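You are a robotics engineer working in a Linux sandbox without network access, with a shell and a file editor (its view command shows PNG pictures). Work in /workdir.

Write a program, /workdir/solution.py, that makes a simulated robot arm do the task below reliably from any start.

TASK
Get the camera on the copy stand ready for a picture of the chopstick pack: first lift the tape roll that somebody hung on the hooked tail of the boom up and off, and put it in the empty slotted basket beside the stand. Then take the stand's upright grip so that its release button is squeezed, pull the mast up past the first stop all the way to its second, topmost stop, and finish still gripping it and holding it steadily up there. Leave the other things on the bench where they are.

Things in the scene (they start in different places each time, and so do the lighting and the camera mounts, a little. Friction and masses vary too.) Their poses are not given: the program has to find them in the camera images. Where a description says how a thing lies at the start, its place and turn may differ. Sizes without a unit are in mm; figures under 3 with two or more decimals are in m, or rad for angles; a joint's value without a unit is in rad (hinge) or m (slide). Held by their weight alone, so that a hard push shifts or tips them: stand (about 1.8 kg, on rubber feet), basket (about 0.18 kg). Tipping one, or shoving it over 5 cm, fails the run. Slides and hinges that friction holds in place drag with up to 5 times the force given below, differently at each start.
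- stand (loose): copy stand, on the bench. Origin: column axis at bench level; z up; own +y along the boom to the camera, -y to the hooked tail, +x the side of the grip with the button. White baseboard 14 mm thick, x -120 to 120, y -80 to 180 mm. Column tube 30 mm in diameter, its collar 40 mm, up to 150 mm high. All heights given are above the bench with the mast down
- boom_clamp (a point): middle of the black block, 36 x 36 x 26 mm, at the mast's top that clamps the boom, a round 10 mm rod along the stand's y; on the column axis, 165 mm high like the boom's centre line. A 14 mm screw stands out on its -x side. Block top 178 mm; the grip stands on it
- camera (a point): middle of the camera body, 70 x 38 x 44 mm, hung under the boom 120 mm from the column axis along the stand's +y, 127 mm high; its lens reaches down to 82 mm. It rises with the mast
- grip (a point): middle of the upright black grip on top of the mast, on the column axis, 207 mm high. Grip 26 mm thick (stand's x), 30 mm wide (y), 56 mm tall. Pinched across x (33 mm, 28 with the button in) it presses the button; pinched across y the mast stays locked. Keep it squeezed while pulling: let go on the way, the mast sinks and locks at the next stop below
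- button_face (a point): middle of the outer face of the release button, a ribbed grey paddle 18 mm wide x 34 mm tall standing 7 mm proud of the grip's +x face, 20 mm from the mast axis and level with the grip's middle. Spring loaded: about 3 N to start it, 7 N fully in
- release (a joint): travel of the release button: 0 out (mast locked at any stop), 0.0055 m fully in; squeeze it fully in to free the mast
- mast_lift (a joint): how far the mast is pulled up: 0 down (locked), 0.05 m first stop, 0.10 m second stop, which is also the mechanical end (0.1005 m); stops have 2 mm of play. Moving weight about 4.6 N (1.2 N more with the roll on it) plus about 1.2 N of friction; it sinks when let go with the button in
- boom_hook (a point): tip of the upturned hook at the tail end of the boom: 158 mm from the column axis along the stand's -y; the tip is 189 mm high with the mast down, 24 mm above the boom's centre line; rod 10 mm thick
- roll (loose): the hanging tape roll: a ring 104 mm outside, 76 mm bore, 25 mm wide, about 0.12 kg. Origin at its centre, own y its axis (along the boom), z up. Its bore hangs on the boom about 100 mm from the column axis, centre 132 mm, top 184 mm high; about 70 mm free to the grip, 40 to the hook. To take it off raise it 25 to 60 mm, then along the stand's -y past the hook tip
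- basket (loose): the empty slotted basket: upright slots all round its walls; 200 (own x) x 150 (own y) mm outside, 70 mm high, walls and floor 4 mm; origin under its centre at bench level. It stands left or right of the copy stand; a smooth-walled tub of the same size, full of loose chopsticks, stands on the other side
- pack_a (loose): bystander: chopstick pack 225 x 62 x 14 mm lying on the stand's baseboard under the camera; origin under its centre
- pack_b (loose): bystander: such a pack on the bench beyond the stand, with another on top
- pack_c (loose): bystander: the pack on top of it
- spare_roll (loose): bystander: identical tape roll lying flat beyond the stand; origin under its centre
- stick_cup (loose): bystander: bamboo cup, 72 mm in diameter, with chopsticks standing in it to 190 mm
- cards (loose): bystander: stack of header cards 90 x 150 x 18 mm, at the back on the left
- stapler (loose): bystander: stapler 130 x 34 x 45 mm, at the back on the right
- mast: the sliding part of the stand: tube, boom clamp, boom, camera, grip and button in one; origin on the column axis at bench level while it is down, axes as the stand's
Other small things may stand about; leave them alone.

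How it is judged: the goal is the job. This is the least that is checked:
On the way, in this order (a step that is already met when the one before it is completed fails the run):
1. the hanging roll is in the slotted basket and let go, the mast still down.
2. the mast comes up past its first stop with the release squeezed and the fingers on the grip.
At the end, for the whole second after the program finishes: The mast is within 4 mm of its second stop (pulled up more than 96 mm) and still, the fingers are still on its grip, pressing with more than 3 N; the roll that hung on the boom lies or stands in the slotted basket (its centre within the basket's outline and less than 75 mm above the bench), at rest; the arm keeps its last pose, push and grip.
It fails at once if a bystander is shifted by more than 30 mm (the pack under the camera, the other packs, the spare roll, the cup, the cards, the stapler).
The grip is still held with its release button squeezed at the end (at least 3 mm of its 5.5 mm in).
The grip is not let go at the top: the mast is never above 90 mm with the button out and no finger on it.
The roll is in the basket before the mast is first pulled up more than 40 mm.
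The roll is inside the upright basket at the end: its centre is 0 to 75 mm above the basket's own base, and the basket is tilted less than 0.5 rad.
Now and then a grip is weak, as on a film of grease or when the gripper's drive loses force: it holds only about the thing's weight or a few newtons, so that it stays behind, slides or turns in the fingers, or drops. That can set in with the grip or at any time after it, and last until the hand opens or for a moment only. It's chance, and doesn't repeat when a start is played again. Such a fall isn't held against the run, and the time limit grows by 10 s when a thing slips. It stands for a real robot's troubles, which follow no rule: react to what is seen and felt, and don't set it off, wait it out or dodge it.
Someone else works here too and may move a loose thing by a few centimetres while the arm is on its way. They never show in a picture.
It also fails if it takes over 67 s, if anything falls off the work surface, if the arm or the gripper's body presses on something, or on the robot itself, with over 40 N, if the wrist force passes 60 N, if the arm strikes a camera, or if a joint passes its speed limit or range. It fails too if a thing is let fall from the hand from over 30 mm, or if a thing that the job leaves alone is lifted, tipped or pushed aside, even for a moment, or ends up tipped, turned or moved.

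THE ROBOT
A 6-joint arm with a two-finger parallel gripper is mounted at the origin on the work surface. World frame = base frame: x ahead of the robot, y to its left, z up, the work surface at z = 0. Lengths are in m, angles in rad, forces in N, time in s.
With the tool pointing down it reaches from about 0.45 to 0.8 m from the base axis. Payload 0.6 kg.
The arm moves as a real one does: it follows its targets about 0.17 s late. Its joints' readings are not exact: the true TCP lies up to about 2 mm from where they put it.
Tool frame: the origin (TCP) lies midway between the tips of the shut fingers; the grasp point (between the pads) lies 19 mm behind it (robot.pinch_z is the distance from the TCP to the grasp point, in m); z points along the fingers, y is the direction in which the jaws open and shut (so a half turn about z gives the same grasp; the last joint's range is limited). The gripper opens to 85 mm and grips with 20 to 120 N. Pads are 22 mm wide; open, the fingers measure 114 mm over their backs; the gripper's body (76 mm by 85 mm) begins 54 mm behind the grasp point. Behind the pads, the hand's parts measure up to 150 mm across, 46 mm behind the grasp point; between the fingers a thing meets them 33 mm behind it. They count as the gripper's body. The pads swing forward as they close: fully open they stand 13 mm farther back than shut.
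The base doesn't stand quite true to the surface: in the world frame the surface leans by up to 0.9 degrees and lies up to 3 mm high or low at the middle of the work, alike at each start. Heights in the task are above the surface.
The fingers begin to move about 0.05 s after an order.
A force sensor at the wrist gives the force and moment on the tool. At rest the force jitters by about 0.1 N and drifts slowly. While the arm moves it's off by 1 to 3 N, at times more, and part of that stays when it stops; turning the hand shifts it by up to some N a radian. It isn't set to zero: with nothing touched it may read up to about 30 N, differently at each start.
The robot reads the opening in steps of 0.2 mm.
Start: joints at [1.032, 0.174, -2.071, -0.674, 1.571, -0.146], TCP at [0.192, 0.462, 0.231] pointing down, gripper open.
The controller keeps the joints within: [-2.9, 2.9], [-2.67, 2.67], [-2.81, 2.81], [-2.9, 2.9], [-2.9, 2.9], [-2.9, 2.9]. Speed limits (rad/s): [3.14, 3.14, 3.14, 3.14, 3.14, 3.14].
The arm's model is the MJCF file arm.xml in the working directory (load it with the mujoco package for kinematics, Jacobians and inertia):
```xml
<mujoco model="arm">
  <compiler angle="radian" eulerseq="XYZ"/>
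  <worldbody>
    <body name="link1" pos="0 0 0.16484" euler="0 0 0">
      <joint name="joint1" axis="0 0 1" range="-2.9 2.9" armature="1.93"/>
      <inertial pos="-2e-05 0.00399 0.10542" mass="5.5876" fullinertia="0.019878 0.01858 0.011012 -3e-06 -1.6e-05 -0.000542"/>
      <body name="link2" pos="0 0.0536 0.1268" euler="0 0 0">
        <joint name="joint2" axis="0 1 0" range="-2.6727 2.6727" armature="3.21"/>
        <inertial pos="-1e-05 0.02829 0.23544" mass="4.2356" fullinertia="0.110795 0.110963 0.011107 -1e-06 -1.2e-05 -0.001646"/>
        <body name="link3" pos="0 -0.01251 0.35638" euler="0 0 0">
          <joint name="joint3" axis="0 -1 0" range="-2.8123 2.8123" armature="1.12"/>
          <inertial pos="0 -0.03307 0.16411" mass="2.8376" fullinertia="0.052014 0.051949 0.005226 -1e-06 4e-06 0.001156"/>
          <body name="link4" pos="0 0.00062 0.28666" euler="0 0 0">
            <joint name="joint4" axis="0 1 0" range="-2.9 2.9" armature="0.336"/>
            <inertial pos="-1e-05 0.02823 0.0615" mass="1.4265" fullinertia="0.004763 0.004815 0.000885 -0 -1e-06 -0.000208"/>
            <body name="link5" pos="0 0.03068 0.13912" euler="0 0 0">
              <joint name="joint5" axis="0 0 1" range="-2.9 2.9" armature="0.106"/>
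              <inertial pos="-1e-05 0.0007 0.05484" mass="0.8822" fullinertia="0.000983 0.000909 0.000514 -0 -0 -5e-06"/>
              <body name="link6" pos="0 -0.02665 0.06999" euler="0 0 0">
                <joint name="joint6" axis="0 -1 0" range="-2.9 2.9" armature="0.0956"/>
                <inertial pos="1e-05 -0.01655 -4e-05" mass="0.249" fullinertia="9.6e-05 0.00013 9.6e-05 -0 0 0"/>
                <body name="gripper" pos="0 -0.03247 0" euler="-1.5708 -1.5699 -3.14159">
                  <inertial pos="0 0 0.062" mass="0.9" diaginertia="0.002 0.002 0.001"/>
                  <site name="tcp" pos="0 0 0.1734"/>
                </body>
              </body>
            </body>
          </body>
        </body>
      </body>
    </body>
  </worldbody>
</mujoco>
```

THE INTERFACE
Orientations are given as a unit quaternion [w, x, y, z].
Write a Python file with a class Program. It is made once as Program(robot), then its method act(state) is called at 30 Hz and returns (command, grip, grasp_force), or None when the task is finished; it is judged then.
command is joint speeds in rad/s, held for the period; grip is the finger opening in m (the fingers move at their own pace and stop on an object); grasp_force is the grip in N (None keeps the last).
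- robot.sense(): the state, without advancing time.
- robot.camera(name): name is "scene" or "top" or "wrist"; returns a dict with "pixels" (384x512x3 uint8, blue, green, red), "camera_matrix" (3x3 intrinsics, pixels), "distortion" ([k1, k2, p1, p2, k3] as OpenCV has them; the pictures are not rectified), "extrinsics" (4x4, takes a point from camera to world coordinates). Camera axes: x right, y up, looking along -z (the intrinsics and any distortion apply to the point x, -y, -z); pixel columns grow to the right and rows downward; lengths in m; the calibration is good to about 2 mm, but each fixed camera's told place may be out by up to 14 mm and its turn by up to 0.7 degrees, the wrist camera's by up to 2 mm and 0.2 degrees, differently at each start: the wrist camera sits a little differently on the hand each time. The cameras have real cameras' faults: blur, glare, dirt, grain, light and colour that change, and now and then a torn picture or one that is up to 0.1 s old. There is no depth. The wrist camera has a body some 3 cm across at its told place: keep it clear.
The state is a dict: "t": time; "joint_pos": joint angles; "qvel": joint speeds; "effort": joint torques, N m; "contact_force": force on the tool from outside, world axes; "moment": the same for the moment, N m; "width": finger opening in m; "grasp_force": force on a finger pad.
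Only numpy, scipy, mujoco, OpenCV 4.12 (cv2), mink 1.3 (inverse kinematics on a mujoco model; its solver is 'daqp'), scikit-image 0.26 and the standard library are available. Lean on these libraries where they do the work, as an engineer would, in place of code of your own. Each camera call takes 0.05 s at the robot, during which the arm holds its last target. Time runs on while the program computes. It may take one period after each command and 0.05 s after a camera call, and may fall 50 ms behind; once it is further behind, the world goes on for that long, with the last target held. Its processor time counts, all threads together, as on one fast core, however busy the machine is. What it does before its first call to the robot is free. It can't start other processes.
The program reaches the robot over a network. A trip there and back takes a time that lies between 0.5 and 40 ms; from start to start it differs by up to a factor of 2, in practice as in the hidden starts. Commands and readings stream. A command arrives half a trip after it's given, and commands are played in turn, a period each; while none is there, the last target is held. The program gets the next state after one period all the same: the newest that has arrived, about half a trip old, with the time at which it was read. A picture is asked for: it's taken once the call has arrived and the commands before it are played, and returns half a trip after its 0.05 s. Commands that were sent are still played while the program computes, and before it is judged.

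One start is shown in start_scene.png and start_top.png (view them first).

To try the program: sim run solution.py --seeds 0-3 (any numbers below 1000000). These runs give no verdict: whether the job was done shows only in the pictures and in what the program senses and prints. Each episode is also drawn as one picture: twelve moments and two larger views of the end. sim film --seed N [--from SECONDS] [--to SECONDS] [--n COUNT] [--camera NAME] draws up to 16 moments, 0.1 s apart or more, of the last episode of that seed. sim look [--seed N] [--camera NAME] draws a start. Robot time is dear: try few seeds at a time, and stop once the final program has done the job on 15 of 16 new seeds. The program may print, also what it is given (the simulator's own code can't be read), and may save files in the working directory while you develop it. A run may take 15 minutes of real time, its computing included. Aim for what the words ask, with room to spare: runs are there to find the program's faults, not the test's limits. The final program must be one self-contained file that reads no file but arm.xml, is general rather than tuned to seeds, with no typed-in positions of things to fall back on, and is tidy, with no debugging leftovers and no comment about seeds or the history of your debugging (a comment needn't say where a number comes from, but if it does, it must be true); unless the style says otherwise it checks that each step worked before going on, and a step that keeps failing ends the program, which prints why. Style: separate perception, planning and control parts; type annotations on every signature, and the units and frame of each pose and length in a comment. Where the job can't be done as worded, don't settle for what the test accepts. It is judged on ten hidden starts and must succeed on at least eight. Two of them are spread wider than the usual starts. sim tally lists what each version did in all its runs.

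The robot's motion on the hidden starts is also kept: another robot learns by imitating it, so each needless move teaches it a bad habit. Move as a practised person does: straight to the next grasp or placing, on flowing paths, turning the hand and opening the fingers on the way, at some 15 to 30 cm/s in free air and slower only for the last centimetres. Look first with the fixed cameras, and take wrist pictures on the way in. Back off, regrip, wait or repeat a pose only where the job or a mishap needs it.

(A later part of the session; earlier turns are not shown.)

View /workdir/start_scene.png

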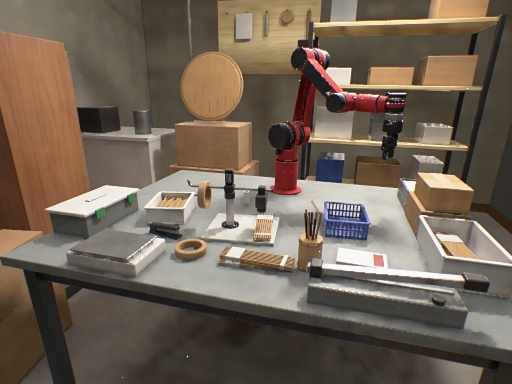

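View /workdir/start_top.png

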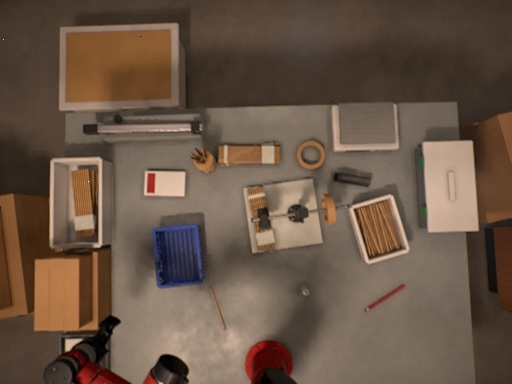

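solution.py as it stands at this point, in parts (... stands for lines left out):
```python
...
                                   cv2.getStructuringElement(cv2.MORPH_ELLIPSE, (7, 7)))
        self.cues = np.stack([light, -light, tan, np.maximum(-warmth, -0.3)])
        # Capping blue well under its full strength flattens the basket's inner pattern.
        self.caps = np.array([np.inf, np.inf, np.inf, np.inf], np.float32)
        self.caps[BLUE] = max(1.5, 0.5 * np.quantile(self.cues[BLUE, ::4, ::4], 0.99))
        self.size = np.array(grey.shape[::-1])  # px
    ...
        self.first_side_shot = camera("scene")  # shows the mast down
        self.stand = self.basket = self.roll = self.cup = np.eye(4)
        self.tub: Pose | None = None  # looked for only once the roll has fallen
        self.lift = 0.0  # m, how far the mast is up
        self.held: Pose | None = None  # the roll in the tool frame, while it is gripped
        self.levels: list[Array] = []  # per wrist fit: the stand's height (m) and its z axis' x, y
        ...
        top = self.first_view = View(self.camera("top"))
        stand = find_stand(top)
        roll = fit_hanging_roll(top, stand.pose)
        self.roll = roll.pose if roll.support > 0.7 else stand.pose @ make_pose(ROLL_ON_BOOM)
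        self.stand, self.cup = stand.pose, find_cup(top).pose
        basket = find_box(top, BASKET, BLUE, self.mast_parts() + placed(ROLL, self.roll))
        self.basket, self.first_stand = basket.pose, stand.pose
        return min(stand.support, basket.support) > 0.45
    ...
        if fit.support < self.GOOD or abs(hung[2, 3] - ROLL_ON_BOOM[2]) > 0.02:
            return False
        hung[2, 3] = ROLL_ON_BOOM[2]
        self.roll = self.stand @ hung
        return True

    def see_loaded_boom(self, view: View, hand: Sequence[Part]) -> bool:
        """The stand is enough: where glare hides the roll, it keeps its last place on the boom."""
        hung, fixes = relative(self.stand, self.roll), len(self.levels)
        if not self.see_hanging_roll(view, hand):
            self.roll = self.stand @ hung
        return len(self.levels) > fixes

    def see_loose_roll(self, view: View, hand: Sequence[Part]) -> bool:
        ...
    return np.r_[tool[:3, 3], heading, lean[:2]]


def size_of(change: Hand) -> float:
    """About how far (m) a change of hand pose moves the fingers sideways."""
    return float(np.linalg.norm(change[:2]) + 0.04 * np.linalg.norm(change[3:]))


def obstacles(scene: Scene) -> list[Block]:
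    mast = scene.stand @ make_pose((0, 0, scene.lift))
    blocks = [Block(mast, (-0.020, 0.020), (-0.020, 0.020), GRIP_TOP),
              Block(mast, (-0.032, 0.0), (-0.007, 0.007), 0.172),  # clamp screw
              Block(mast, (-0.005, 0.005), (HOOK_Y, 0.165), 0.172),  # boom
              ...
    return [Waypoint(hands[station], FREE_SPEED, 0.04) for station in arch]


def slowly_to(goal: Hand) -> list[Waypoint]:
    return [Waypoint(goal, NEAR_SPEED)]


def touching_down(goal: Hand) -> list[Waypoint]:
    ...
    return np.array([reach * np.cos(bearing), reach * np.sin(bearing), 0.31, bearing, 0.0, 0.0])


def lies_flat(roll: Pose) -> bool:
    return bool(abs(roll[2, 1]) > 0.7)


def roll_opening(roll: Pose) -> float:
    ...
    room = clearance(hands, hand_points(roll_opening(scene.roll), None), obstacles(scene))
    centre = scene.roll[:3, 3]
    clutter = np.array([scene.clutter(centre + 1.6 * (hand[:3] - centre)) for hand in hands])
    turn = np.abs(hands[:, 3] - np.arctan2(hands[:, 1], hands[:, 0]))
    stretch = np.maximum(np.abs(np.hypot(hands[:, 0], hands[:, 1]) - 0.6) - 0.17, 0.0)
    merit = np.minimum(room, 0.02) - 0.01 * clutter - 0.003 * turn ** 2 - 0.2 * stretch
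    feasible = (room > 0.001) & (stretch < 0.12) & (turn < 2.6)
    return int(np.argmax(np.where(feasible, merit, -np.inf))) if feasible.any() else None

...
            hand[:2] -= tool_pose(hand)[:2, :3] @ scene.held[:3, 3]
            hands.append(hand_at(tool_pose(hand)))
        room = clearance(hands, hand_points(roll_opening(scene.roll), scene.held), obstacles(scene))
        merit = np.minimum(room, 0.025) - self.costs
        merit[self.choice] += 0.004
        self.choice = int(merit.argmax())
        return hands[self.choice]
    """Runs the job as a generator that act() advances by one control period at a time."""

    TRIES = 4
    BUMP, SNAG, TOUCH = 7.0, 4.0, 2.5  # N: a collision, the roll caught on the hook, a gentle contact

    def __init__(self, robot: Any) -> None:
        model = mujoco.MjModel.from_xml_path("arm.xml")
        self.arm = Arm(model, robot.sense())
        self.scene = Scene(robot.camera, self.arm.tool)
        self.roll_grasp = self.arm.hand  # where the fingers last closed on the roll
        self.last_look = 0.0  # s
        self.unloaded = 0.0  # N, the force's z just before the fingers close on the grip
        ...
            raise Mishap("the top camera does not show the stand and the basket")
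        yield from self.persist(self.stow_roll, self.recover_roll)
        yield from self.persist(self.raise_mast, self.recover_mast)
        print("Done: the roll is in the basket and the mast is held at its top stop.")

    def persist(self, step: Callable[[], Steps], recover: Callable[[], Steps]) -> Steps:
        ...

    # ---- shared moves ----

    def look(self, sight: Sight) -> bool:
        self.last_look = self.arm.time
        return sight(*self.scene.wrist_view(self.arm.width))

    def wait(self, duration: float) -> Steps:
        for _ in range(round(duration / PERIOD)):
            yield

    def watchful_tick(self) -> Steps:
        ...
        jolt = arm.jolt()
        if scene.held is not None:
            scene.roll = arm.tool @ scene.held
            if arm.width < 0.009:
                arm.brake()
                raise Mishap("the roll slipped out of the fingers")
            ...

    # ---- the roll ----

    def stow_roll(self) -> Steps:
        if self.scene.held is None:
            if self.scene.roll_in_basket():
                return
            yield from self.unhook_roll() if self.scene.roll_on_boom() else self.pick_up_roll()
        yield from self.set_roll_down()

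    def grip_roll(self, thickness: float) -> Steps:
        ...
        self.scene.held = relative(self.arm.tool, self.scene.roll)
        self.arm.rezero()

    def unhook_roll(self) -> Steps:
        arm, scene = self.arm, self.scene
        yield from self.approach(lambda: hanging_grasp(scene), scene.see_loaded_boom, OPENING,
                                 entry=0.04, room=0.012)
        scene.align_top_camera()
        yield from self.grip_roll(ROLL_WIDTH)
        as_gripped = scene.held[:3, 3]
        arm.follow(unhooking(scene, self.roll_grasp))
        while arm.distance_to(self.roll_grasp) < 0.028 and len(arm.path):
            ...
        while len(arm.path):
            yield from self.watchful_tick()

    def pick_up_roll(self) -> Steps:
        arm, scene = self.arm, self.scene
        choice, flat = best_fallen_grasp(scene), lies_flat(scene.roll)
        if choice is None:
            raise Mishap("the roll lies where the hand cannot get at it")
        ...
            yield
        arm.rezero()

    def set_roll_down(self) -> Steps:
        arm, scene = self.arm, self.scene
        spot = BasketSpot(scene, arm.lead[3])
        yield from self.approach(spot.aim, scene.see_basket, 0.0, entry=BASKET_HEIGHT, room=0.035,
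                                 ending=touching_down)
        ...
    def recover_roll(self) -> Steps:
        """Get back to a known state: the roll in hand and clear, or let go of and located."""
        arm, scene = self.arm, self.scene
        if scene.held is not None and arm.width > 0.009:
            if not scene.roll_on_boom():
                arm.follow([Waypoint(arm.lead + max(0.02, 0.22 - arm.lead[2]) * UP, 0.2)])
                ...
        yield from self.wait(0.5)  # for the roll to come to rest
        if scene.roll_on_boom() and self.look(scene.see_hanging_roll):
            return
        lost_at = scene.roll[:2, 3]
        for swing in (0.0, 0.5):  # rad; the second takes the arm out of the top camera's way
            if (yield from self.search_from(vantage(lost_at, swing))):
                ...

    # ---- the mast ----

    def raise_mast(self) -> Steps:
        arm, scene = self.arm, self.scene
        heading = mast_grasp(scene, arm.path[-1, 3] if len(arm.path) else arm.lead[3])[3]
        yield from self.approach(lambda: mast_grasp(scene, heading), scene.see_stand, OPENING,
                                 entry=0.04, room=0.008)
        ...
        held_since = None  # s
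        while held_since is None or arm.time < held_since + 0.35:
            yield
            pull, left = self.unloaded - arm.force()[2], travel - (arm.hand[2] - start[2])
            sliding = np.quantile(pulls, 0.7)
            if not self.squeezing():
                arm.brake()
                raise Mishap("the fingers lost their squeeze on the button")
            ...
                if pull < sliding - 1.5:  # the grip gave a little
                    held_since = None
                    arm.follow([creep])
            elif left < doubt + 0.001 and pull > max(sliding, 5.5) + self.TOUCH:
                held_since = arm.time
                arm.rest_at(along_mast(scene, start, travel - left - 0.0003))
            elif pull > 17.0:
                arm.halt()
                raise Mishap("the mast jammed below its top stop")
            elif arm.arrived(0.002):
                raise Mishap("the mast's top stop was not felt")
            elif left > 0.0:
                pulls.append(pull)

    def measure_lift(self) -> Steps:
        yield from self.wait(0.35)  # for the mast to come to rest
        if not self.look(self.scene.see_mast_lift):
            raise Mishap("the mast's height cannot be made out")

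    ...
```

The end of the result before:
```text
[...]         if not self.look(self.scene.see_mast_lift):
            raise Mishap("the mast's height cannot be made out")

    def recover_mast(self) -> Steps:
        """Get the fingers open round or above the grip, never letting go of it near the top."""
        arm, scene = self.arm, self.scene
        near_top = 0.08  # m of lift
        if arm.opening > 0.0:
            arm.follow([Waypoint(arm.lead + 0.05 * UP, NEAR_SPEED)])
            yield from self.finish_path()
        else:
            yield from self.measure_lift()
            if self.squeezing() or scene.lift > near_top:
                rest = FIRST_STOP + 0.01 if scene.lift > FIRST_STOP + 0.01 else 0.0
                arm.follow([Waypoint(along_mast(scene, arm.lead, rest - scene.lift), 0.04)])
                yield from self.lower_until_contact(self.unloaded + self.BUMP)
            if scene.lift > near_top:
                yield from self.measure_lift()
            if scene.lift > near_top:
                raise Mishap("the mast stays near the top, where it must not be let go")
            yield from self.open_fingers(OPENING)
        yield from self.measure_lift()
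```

```bash
cd /workdir; python - <<'E'
def edit(f,*pairs):
    s=open(f).read()
    for a,b in pairs:
        assert a in s,(f,a); s=s.replace(a,b)
    open(f,'w').write(s)
edit('src/e_task.py',
("left < doubt + 0.001 and pull > max(sliding, 5.5) + self.TOUCH","left < doubt and pull > max(sliding, self.LEAST_PULL) + 2.0"),
("    BUMP, SNAG, TOUCH = 7.0, 4.0, 2.5  # N: a collision, the roll caught on the hook, a gentle contact\n","""    BUMP, SNAG, TOUCH = 7.0, 4.0, 2.5  # N: a collision, the roll caught on the hook, a soft contact
    LEAST_PULL, JAM = 5.8, 17.0  # N: what the mast takes to slide, and what lifts the whole stand
    EMPTY = 0.009  # m; fingers that close further than this have lost the roll
"""),
("pull > 17.0","pull > self.JAM"),("arm.width < 0.009","arm.width < self.EMPTY"),("arm.width > 0.009","arm.width > self.EMPTY"),
("                pulls.append(pull)\n","                pulls.append(pull)\n        scene.lift += arm.hand[2] - start[2]\n"),
('''print("Done: the roll is in the basket and the mast is held at its top stop.")''','''print("Done: the roll is in the basket and the mast is held at its top stop,",
              f"felt at a lift of {1000 * self.scene.lift:.0f} mm.")'''),
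("            yield from self.unhook_roll() if self.scene.roll_on_boom() else self.pick_up_roll()\n","            take = self.unhook_roll if self.scene.roll_on_boom() else self.pick_up_roll\n            yield from take()\n"),
("    def look(self, sight: Sight) -> bool:\n",'    def look(self, sight: Sight) -> bool:\n        """Take a wrist picture; tell whether `sight` found its thing in it."""\n'),
("    def wait(self, duration: float) -> Steps:\n",'    def wait(self, duration: float) -> Steps:\n        """Let `duration` (s) pass."""\n'),
("    def stow_roll(self) -> Steps:\n",'    def stow_roll(self) -> Steps:\n        """Bring the roll into the basket from wherever it is."""\n'),
("    def unhook_roll(self) -> Steps:\n",'    def unhook_roll(self) -> Steps:\n        """Take the roll off the boom, checking before the hook that it has come up with the hand."""\n'),
("    def pick_up_roll(self) -> Steps:\n",'    def pick_up_roll(self) -> Steps:\n        """Pick up the roll from where it fell."""\n'),
("    def set_roll_down(self) -> Steps:\n",'    def set_roll_down(self) -> Steps:\n        """Carry the roll to the basket, lower it until it touches the floor, and let go."""\n'),
("    def raise_mast(self) -> Steps:\n",'    def raise_mast(self) -> Steps:\n        """Pinch the grip and its button, and pull the mast all the way up."""\n'),
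("    def measure_lift(self) -> Steps:\n",'    def measure_lift(self) -> Steps:\n        """Update the scene\'s mast lift from the cameras."""\n'),
("            pull, left = self.unloaded - arm.force()[2], travel - (arm.hand[2] - start[2])\n            sliding = np.quantile(pulls, 0.7)\n","            pull, sliding = self.unloaded - arm.force()[2], np.quantile(pulls, 0.7)  # N\n            left = travel - (arm.hand[2] - start[2])  # m\n"),
("# where the fingers last closed on the roll","# the Hand at which the fingers last closed on the roll"),
("as_gripped = scene.held[:3, 3]","as_gripped = scene.held[:3, 3]  # m, tool frame"),("lost_at = scene.roll[:2, 3]","lost_at = scene.roll[:2, 3]  # m, world"))
edit('src/c_plan.py',
("        merit = np.minimum(room, 0.025) - self.costs\n","        merit = np.minimum(room, 0.025) - self.costs - (wrist_turn(np.array(hands)) > WRIST_RANGE)\n"),
("    turn = np.abs(hands[:, 3] - np.arctan2(hands[:, 1], hands[:, 0]))\n","    turn = wrist_turn(hands)\n"),("turn < 2.6","turn < WRIST_RANGE"),
("HOVER = ","WRIST_RANGE = 2.6  # rad either way from straight out\nHOVER = "),
("def size_of",'''def wrist_turn(hands: Array) -> Array:
    """How far (rad) each Hand's heading is from straight out from the base."""
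    return np.abs(hands[:, 3] - np.arctan2(hands[:, 1], hands[:, 0]))


def size_of'''),
("def obstacles(scene: Scene) -> list[Block]:\n",'def obstacles(scene: Scene) -> list[Block]:\n    """The mast, the cup, and the walls of the basket and the tub."""\n'),
("def slowly_to(goal: Hand) -> list[Waypoint]:\n",'def slowly_to(goal: Hand) -> list[Waypoint]:\n    """The last stretch down to a grasp."""\n'),
("def lies_flat(roll: Pose) -> bool:\n",'def lies_flat(roll: Pose) -> bool:\n    """Whether the roll\'s axis is nearer to upright than to level."""\n'))
edit('src/b_percep.py',
("        self.roll = roll.pose if roll.support > 0.7 else stand.pose @ make_pose(ROLL_ON_BOOM)\n        self.stand, self.cup = stand.pose, find_cup(top).pose\n","        self.roll, self.roll_seen = roll.pose, roll.support > 0.7\n        self.stand, self.cup = stand.pose, find_cup(top).pose\n"),
("        self.lift = 0.0  # m, how far","        self.roll_seen = False  # whether any camera has made out the hanging roll clearly\n        self.lift = 0.0  # m, how far"),
("        self.roll = self.stand @ hung\n        return True","        self.roll, self.roll_seen = self.stand @ hung, True\n        return True"),
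("return len(self.levels) > fixes","return self.roll_seen and len(self.levels) > fixes"),
("it keeps its last place on the boom","it stays where it was last seen"),
("np.array([np.inf, np.inf, np.inf, np.inf], np.float32)","np.full(len(self.cues), np.inf, np.float32)"))
E
cat src/*.py > solution.py; awk 'length>103{print FILENAME": "FNR": "length}' solution.py; cat src/a_head.py src/b_percep.py | sed -n '1,175p;395,560p'; wc -l solution.py
```

```text
solution.py: 256: 104
solution.py: 355: 105
solution.py: 364: 105
solution.py: 509: 104
solution.py: 510: 106
solution.py: 539: 104
solution.py: 620: 105
solution.py: 866: 104
solution.py: 927: 104
"""Clear a copy stand's boom of a tape roll, then pull its mast up to the top stop and hold it.

Units are m, rad, N and s throughout; image positions are in pixels (column, row).
Frames: "world" is the robot's base frame; "tool" has its origin at the TCP, z along the fingers
and y along the jaws' travel; "stand", "roll" and "basket" are the things' own frames as the task
describes them. A Pose is a 4x4 matrix that takes points from a thing's frame to the world.
"""
from collections import deque
from collections.abc import Callable, Generator, Iterable, Sequence
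from typing import Any, NamedTuple

import cv2
import mink
import mujoco
import numpy as np
from skimage.feature import peak_local_max

cv2.setNumThreads(1)

Array = np.ndarray
Pose = np.ndarray  # 4x4, own frame -> world, m
Vector = Sequence[float] | np.ndarray


# ======================================================================================
# Geometry of the things
# ======================================================================================

def make_pose(position: Vector, turn: Vector = (0.0, 0.0, 0.0)) -> Pose:
    """Pose from a position (m) and a rotation vector (rad), both in the parent frame."""
    pose = np.eye(4)
    pose[:3, :3] = cv2.Rodrigues(np.array(turn, float))[0]
    pose[:3, 3] = position
    return pose


def transform(pose: Pose, points: Vector) -> Array:
    """Points (..., 3; m) taken from the pose's own frame to its parent frame."""
    return np.asarray(points) @ pose[:3, :3].T + pose[:3, 3]


def yaw_of(pose: Pose) -> float:
    """Heading of the pose's x axis about the world's z (rad)."""
    return float(np.arctan2(pose[1, 0], pose[0, 0]))


def relative(frame: Pose, pose: Pose) -> Pose:
    """The pose as seen from another frame."""
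    return np.linalg.inv(frame) @ pose


def wrap(angle: float, period: float = 2 * np.pi) -> float:
    """The angle (rad) less the nearest whole number of periods."""
    return (angle + period / 2) % period - period / 2


def grid(*axes: Vector) -> Array:
    """Every combination of the axes' values, one per row."""
    return np.stack(np.meshgrid(*axes, indexing="ij"), -1).reshape(-1, len(axes)).astype(float)


def cylinder(radius: float, ends: Vector, axis: int = 2, sides: int = 24) -> Array:
    """Points on circles round a coordinate axis, one circle at each of `ends` along it (m)."""
    angle, along = grid(np.arange(sides) * 2 * np.pi / sides, ends).T
    return np.roll(np.c_[along, radius * np.cos(angle), radius * np.sin(angle)], axis, axis=1)


BRIGHT, DARK, TAN, BLUE, PLAIN = range(5)  # what sets a part off from its background


class Part(NamedTuple):
    """A convex piece of a thing."""
    corners: Array  # (n, 3), m, in the thing's frame
    cue: int  # a PLAIN part only hides others
    hides: bool = True  # False for a part that lies behind the rest


ROLL_RADIUS, BORE_RADIUS, ROLL_WIDTH = 0.052, 0.038, 0.025  # m
ROLL_ON_BOOM = np.array([0.0, -0.100, 0.132])  # m, stand frame: the hanging roll's usual centre
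BOOM_HEIGHT = 0.165  # m, stand frame
HOOK_Y = -0.158  # m, stand frame
GRIP_TOP = 0.235  # m, stand frame, mast down
FIRST_STOP, TOP_STOP = 0.050, 0.100  # m of mast lift
BASKET_HALF = np.array([0.100, 0.075])  # m, basket frame
BASKET_HEIGHT, BASKET_WALL = 0.070, 0.004  # m

ROLL = [Part(cylinder(ROLL_RADIUS, (-ROLL_WIDTH / 2, ROLL_WIDTH / 2), axis=1, sides=36), TAN)]
BASKET = [Part(np.r_[grid((-0.100, 0.100), (-0.075, 0.075), (0.0,)),  # its rim has a lip
                     grid((-0.106, 0.106), (-0.081, 0.081), (0.065, BASKET_HEIGHT))], BLUE)]
TUB = [BASKET[0]._replace(cue=BRIGHT)]
CUP = [Part(cylinder(0.036, (0.0, 0.100)), TAN)]
STAND_BASE = [
    Part(grid((-0.120, 0.120), (-0.080, 0.180), (0.014,)), BRIGHT, hides=False),  # baseboard
    Part(cylinder(0.034, (0.014, 0.020)), DARK),  # the column's foot
    Part(cylinder(0.015, (0.020, 0.130)), PLAIN),  # column
    Part(cylinder(0.020, (0.130, 0.150)), DARK),  # collar
]
MAST = [
    Part(grid((-0.018, 0.018), (-0.018, 0.018), (0.152, 0.178)), DARK),  # boom clamp
    Part(grid((-0.032, -0.018), (-0.007, 0.007), (0.158, 0.172)), PLAIN),  # its screw
    Part(grid((-0.013, 0.013), (-0.015, 0.015), (0.178, GRIP_TOP)), DARK),  # grip
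    Part(grid((0.013, 0.020), (-0.009, 0.009), (0.190, 0.224)), PLAIN),  # button
    Part(grid((-0.005, 0.005), (HOOK_Y, 0.165), (0.160, 0.170)), PLAIN),  # boom
    Part(grid((-0.005, 0.005), (HOOK_Y - 0.005, HOOK_Y + 0.008), (0.160, 0.194)), PLAIN),  # hook
    Part(grid((-0.035, 0.035), (0.101, 0.139), (0.105, 0.149)), DARK),  # camera
    Part(grid((-0.014, 0.014), (0.106, 0.134), (0.149, 0.176)), PLAIN),  # its hanger
    Part(cylinder(0.017, (0.082, 0.105), sides=8) + (0.0, 0.120, 0.0), PLAIN),  # its lens
]
STAND = STAND_BASE + MAST


def placed(parts: Sequence[Part], pose: Pose) -> list[Part]:
    """The parts with their corners taken to the pose's parent frame."""
    return [part._replace(corners=transform(pose, part.corners)) for part in parts]


def hand_parts(width: float) -> list[Part]:
    """The gripper, opened to `width` (m), in the tool frame."""
    pad = width / 2
    back = 0.013 * (width / 0.085) ** 2  # m, how far the pads have swung back
    finger = grid((-0.012, 0.012), (pad - 0.001, pad + 0.012), (-back, -0.045 - back))
    links = np.r_[grid((-0.015, 0.015), (pad + 0.004, pad + 0.034), (-0.044 - back,)),
                  grid((-0.020, 0.020), (0.010, 0.064), (-0.090,))]
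    body = grid((-0.030, 0.015), (-0.043, 0.043), (-0.080, -0.110))
    return [Part(corners, PLAIN) for corners in
            (finger, finger * (1, -1, 1), links, links * (1, -1, 1), body)]


# ======================================================================================
# Perception
# ======================================================================================

class View:
    """One calibrated picture, turned into a map for each cue."""

    def __init__(self, shot: dict[str, Array], close_up: bool = False) -> None:
        """A `close_up` resolves single chopsticks, which then no longer count as tan."""
        self.matrix = shot["camera_matrix"]
        self.distortion = shot["distortion"]
        self.eye = shot["extrinsics"][:3, 3]  # m, world
        self.axes = shot["extrinsics"][:3, :3] * (1, -1, -1)  # right, down, ahead; world
        smooth = cv2.GaussianBlur(shot["pixels"].astype(np.float32), (0, 0), 0.8)
        blue, green, red = cv2.split(smooth)
        grey = (blue + green + red) / 3
        level = np.float32(np.median(grey[::8, ::8]) + 10)
        # Scaled so that a step of 1 is a clear edge in every map.
        light = 5 * grey / level
        warmth = 10 * (red - blue) / (grey + level)
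        warmth -= np.median(warmth[::8, ::8])
        too_red = np.maximum(red - green - 2.5 * np.maximum(green - blue, 0) - 0.25 * level, 0)
        tan = np.maximum(warmth - 20 * too_red / (grey + level), -0.5)
        if close_up:  # wipe out the dark gaps between chopsticks, then the thin streaks that remain
            gaps = cv2.morphologyEx(grey, cv2.MORPH_BLACKHAT, np.ones((5, 5), np.uint8)) / (grey + 10)
            tan = cv2.morphologyEx(tan * np.clip(1.6 - 10 * gaps, 0, 1), cv2.MORPH_OPEN,
                                   cv2.getStructuringElement(cv2.MORPH_ELLIPSE, (7, 7)))
        self.cues = np.stack([light, -light, tan, np.maximum(-warmth, -0.3)])
        # Capping blue well under its full strength flattens the basket's inner pattern.
        self.caps = np.full(len(self.cues), np.inf, np.float32)
        self.caps[BLUE] = max(1.5, 0.5 * np.quantile(self.cues[BLUE, ::4, ::4], 0.99))
        self.size = np.array(grey.shape[::-1])  # px

    def project(self, points: Array) -> Array:
        """Pixels (..., 2) of world points (..., 3; m), usable well beyond the picture's edge."""
        local = (points - self.eye) @ self.axes
        depth = np.maximum(local[..., 2], 0.01)
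        x, y = local[..., 0] / depth, local[..., 1] / depth
        k1, k2, p1, p2, k3 = self.distortion
        r2 = np.minimum(x * x + y * y, 1.3)  # the lens polynomial folds back farther out
        radial = 1 + r2 * (k1 + r2 * (k2 + r2 * k3))
        bent = np.stack([x * radial + 2 * p1 * x * y + p2 * (r2 + 2 * x * x),
                         y * radial + 2 * p2 * x * y + p1 * (r2 + 2 * y * y)], -1)
        return bent * np.diag(self.matrix)[:2] + self.matrix[:2, 2]

    def shows(self, pixels: Array) -> Array:
        """Which of the pixels (..., 2) lie well inside the picture."""
                               RESTING, screens)
                   for x, y in blobs(bench_map(top, filling, 0.04), 0.08, 4 if filling == TAN else 2)
                   for yaw in (-np.pi / 3, 0.0, np.pi / 3))


def find_cup(top: View) -> Fit:
    """Search the bench for the cup, the one tall bystander."""
    return best_of(fit_outline(top, CUP, make_pose((x, y, 0.0)), (0.02, 0.02, 0.0), RESTING)
                   for x, y in blobs(bench_map(top, TAN, 0.06), 0.036, 8))


def is_roll(view: View, pose: Pose) -> bool:
    """Whether a roll at this pose is near the bench and shows a smooth tan wall, unlike chopsticks."""
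    wall = transform(pose, cylinder((ROLL_RADIUS + BORE_RADIUS) / 2, (0.0,), axis=1))
    pixels = view.project(wall)
    tan = (view.read(TAN, pixels) > 0.8) & view.shows(pixels)
    if not 0.0 < pose[2, 3] < 0.12 or tan.mean() < 0.65:
        return False
    spread = (-0.0025, 0.0, 0.0025)  # m
    patches = view.read(BRIGHT, view.project(wall[tan, None] + grid(spread, spread, (0.0,))))
    return bool(np.quantile(patches.std(axis=1) / patches.mean(axis=1), 0.3) < 0.06)


def find_loose_roll(view: View, screens: Sequence[Part], others: Sequence[Array]) -> Fit:
    """Search a view for a roll that lies, stands or leans, away from `others` (world x, y; m)."""
    def attempt(places: Array, height: float, tilt: float, yaws: Vector) -> Fit:
        fits = (fit_outline(view, ROLL, make_pose((x, y, height), (0, 0, yaw))
                            @ make_pose((0, 0, 0), (tilt, 0, 0)),
                            (0.03, 0.03, 0.27 * (len(yaws) > 1)), FALLEN, screens)
                for x, y in places for yaw in yaws)
        return best_of(fit for fit in fits if is_roll(view, fit.pose) and all(
            np.linalg.norm(fit.pose[:2, 3] - other) > 0.05 for other in others))

    lying = rings(bench_map(view, TAN, ROLL_WIDTH), 4)
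    upright = blobs(bench_map(view, TAN, ROLL_RADIUS), 0.03, 6)
    raised = rings(bench_map(view, TAN, 0.08), 3)  # on a rim or in the tub
    best = attempt(lying, ROLL_WIDTH / 2, np.pi / 2, [0.0])
    sixths = np.arange(6) / 6
    for search in ((upright, ROLL_RADIUS, 0.0, np.pi * sixths),
                   (lying, 0.035, 1.1, 2 * np.pi * sixths),
                   (raised, 0.07, 1.25, 2 * np.pi * sixths),
                   (upright, ROLL_RADIUS, 0.55, 2 * np.pi * sixths)):
        if best.support < 0.85:
            best = best_of([best, attempt(*search)])
    return best


class Scene:
    """Where the things are (poses in the world frame), kept up to date from the cameras."""

    GOOD = 0.5  # least support of a fit that is believed

    def __init__(self, camera: Callable[[str], dict[str, Array]], tool: Pose) -> None:
        """`tool` is the pose of the hand, which must be at rest."""
        self.camera = camera
        self.tool_in_eye = relative(camera("wrist")["extrinsics"], tool)
        self.first_side_shot = camera("scene")  # shows the mast down
        self.stand = self.basket = self.roll = self.cup = np.eye(4)
        self.tub: Pose | None = None  # looked for only once the roll has fallen
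        self.roll_seen = False  # whether any camera has made out the hanging roll clearly
        self.lift = 0.0  # m, how far the mast is up
        self.held: Pose | None = None  # the roll in the tool frame, while it is gripped
        self.levels: list[Array] = []  # per wrist fit: the stand's height (m) and its z axis' x, y
        self.first_view: View | None = None  # the top view of the undisturbed bench
        self.first_stand = self.stand  # the stand's pose according to that view

    def survey(self) -> bool:
        """Find everything in the top camera; tell whether the stand and the basket are sure."""
        top = self.first_view = View(self.camera("top"))
        stand = find_stand(top)
        roll = fit_hanging_roll(top, stand.pose)
        self.roll, self.roll_seen = roll.pose, roll.support > 0.7
        self.stand, self.cup = stand.pose, find_cup(top).pose
        basket = find_box(top, BASKET, BLUE, self.mast_parts() + placed(ROLL, self.roll))
        self.basket, self.first_stand = basket.pose, stand.pose
        return min(stand.support, basket.support) > 0.45

    def align_top_camera(self) -> None:
        """Correct the top camera's told place, and what it saw, by the wrist's fix on the stand."""
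        shift = make_pose((*(self.stand - self.first_stand)[:2, 3], 0.0))
        self.first_view.eye = transform(shift, self.first_view.eye)
        self.basket, self.cup = shift @ self.basket, shift @ self.cup
        self.first_stand = self.stand

    def mast_parts(self) -> list[Part]:
        """The mast in the world frame."""
        return placed(MAST, self.stand @ make_pose((0, 0, self.lift)))

    def bench_height(self, point: Array) -> float:
        """World z (m) of the bench under a world point: the plane that the stand rests on."""
        return float(self.stand[2, 3] - (point[:2] - self.stand[:2, 3]) @ self.stand[:2, 2])

    def roll_on_boom(self) -> bool:
        """Whether the boom or its hook runs through the roll."""
        x, y, z = relative(self.stand, self.roll)[:3, 3]
        return bool(HOOK_Y - 0.018 < y < 0.0 and np.hypot(x, z - BOOM_HEIGHT) < ROLL_RADIUS)

    def roll_in_basket(self) -> bool:
        centre = relative(self.basket, self.roll)[:3, 3]
        return bool(np.all(np.abs(centre[:2]) < BASKET_HALF - 0.008) and centre[2] < 0.068)

    def wrist_faces(self, tool: Pose, point: Array) -> bool:
        """Whether a world point (m) lies well inside the wrist picture at this tool pose."""
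        x, y, z = transform(self.tool_in_eye @ np.linalg.inv(tool), point)
        return bool(abs(x) < -0.6 * z and abs(y) < -0.35 * z)

    def wrist_view(self, width: float) -> tuple[View, list[Part]]:
        """A wrist picture and the hand (world frame) in it. A held roll's pose is refreshed."""
        shot = self.camera("wrist")
        view, tool = View(shot, close_up=True), shot["extrinsics"] @ self.tool_in_eye
        hand = placed(hand_parts(width), tool)
        if self.held is not None:
            fit = fit_outline(view, ROLL, tool @ self.held, (0.01, 0, 0), PINCHED, hand)
            if fit.support < 0.8:  # it may have swung or slid down between the pads
                fit = best_of([fit, *(fit_outline(view, ROLL, tool @ make_pose((0, 0, sag)) @ self.held,
                                                  (0.04, 0, 0), PINCHED, hand) for sag in (0.012, 0.03))])
            if fit.support > self.GOOD:
                self.held = relative(tool, fit.pose)
            self.roll = tool @ self.held
        return view, hand

    def track_stand(self, view: View, hand: Sequence[Part]) -> Pose | None:
        """Update the stand; return its pose as this one picture has it, or None if unseen."""
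        if not view.shows(view.project(self.stand[:3, 3])):
            return None
        parts = STAND_BASE + placed(MAST, make_pose((0, 0, self.lift)))
        fit = fit_outline(view, parts, self.stand, (0.06, 0.06, 0.2), LEANING,
                          [*hand, *placed(ROLL, self.roll)])
        if fit.support < self.GOOD:
            return None
        # Height and lean cannot change, so their medians outvote a stale or torn picture.
        self.levels.append(np.r_[fit.pose[2, 3], fit.pose[:2, 2]])
        height, up_x, up_y = np.median(self.levels, axis=0)
        x, y, _ = transform(fit.pose, (0, 0, BOOM_HEIGHT))
        self.stand = (make_pose((x, y, height + BOOM_HEIGHT), (-up_y, up_x, 0))
                      @ make_pose((0, 0, -BOOM_HEIGHT), (0, 0, yaw_of(fit.pose))))
        return fit.pose

    # Each see_... method updates one thing from a wrist view and tells whether it was found.

    def see_stand(self, view: View, hand: Sequence[Part]) -> bool:
        return self.track_stand(view, hand) is not None

    def see_mast_lift(self, view: View, hand: Sequence[Part]) -> bool:
        """Measure the lift in the scene camera, against its first picture; the wrist view votes too."""
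        before, now = View(self.first_side_shot), View(self.camera("scene"))
        ray = transform(self.first_stand, (0, 0, 0.1)) - before.eye
        for reach in ((0.09, 0.04, 0.0), (0.01, 0.01, 0.0)):  # line the camera up with the stand
            error = (fit_outline(before, STAND, self.first_stand, reach, UPRIGHT).pose
                     - self.first_stand)[:3, 3]
            now.eye = before.eye = before.eye - error + ray * (error @ ray) / (ray @ ray)

        def mast_fit(picture: View, guess: Pose, screens: Sequence[Part] = ()) -> Fit:
            return fit_outline(picture, MAST, guess, (0.003, 0.003, 0.0), SLIDING, screens)

        down = mast_fit(before, self.first_stand).pose
        fits = [mast_fit(now, self.stand @ make_pose((0, 0, lift)))
                for lift in np.linspace(0.0, TOP_STOP, 11)]
        fit = best_of(Fit(pose, (2 * support + mast_fit(view, pose, hand).support) / 3)
                      for pose, support in fits)
        if fit.support > 0.3:
            lift = (fit.pose - down)[2, 3]
            stop = FIRST_STOP * round(lift / FIRST_STOP)
            self.lift = float(np.clip(stop if abs(lift - stop) < 0.008 else lift, 0.0, TOP_STOP))
        return fit.support > 0.3

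1359 solution.py
```

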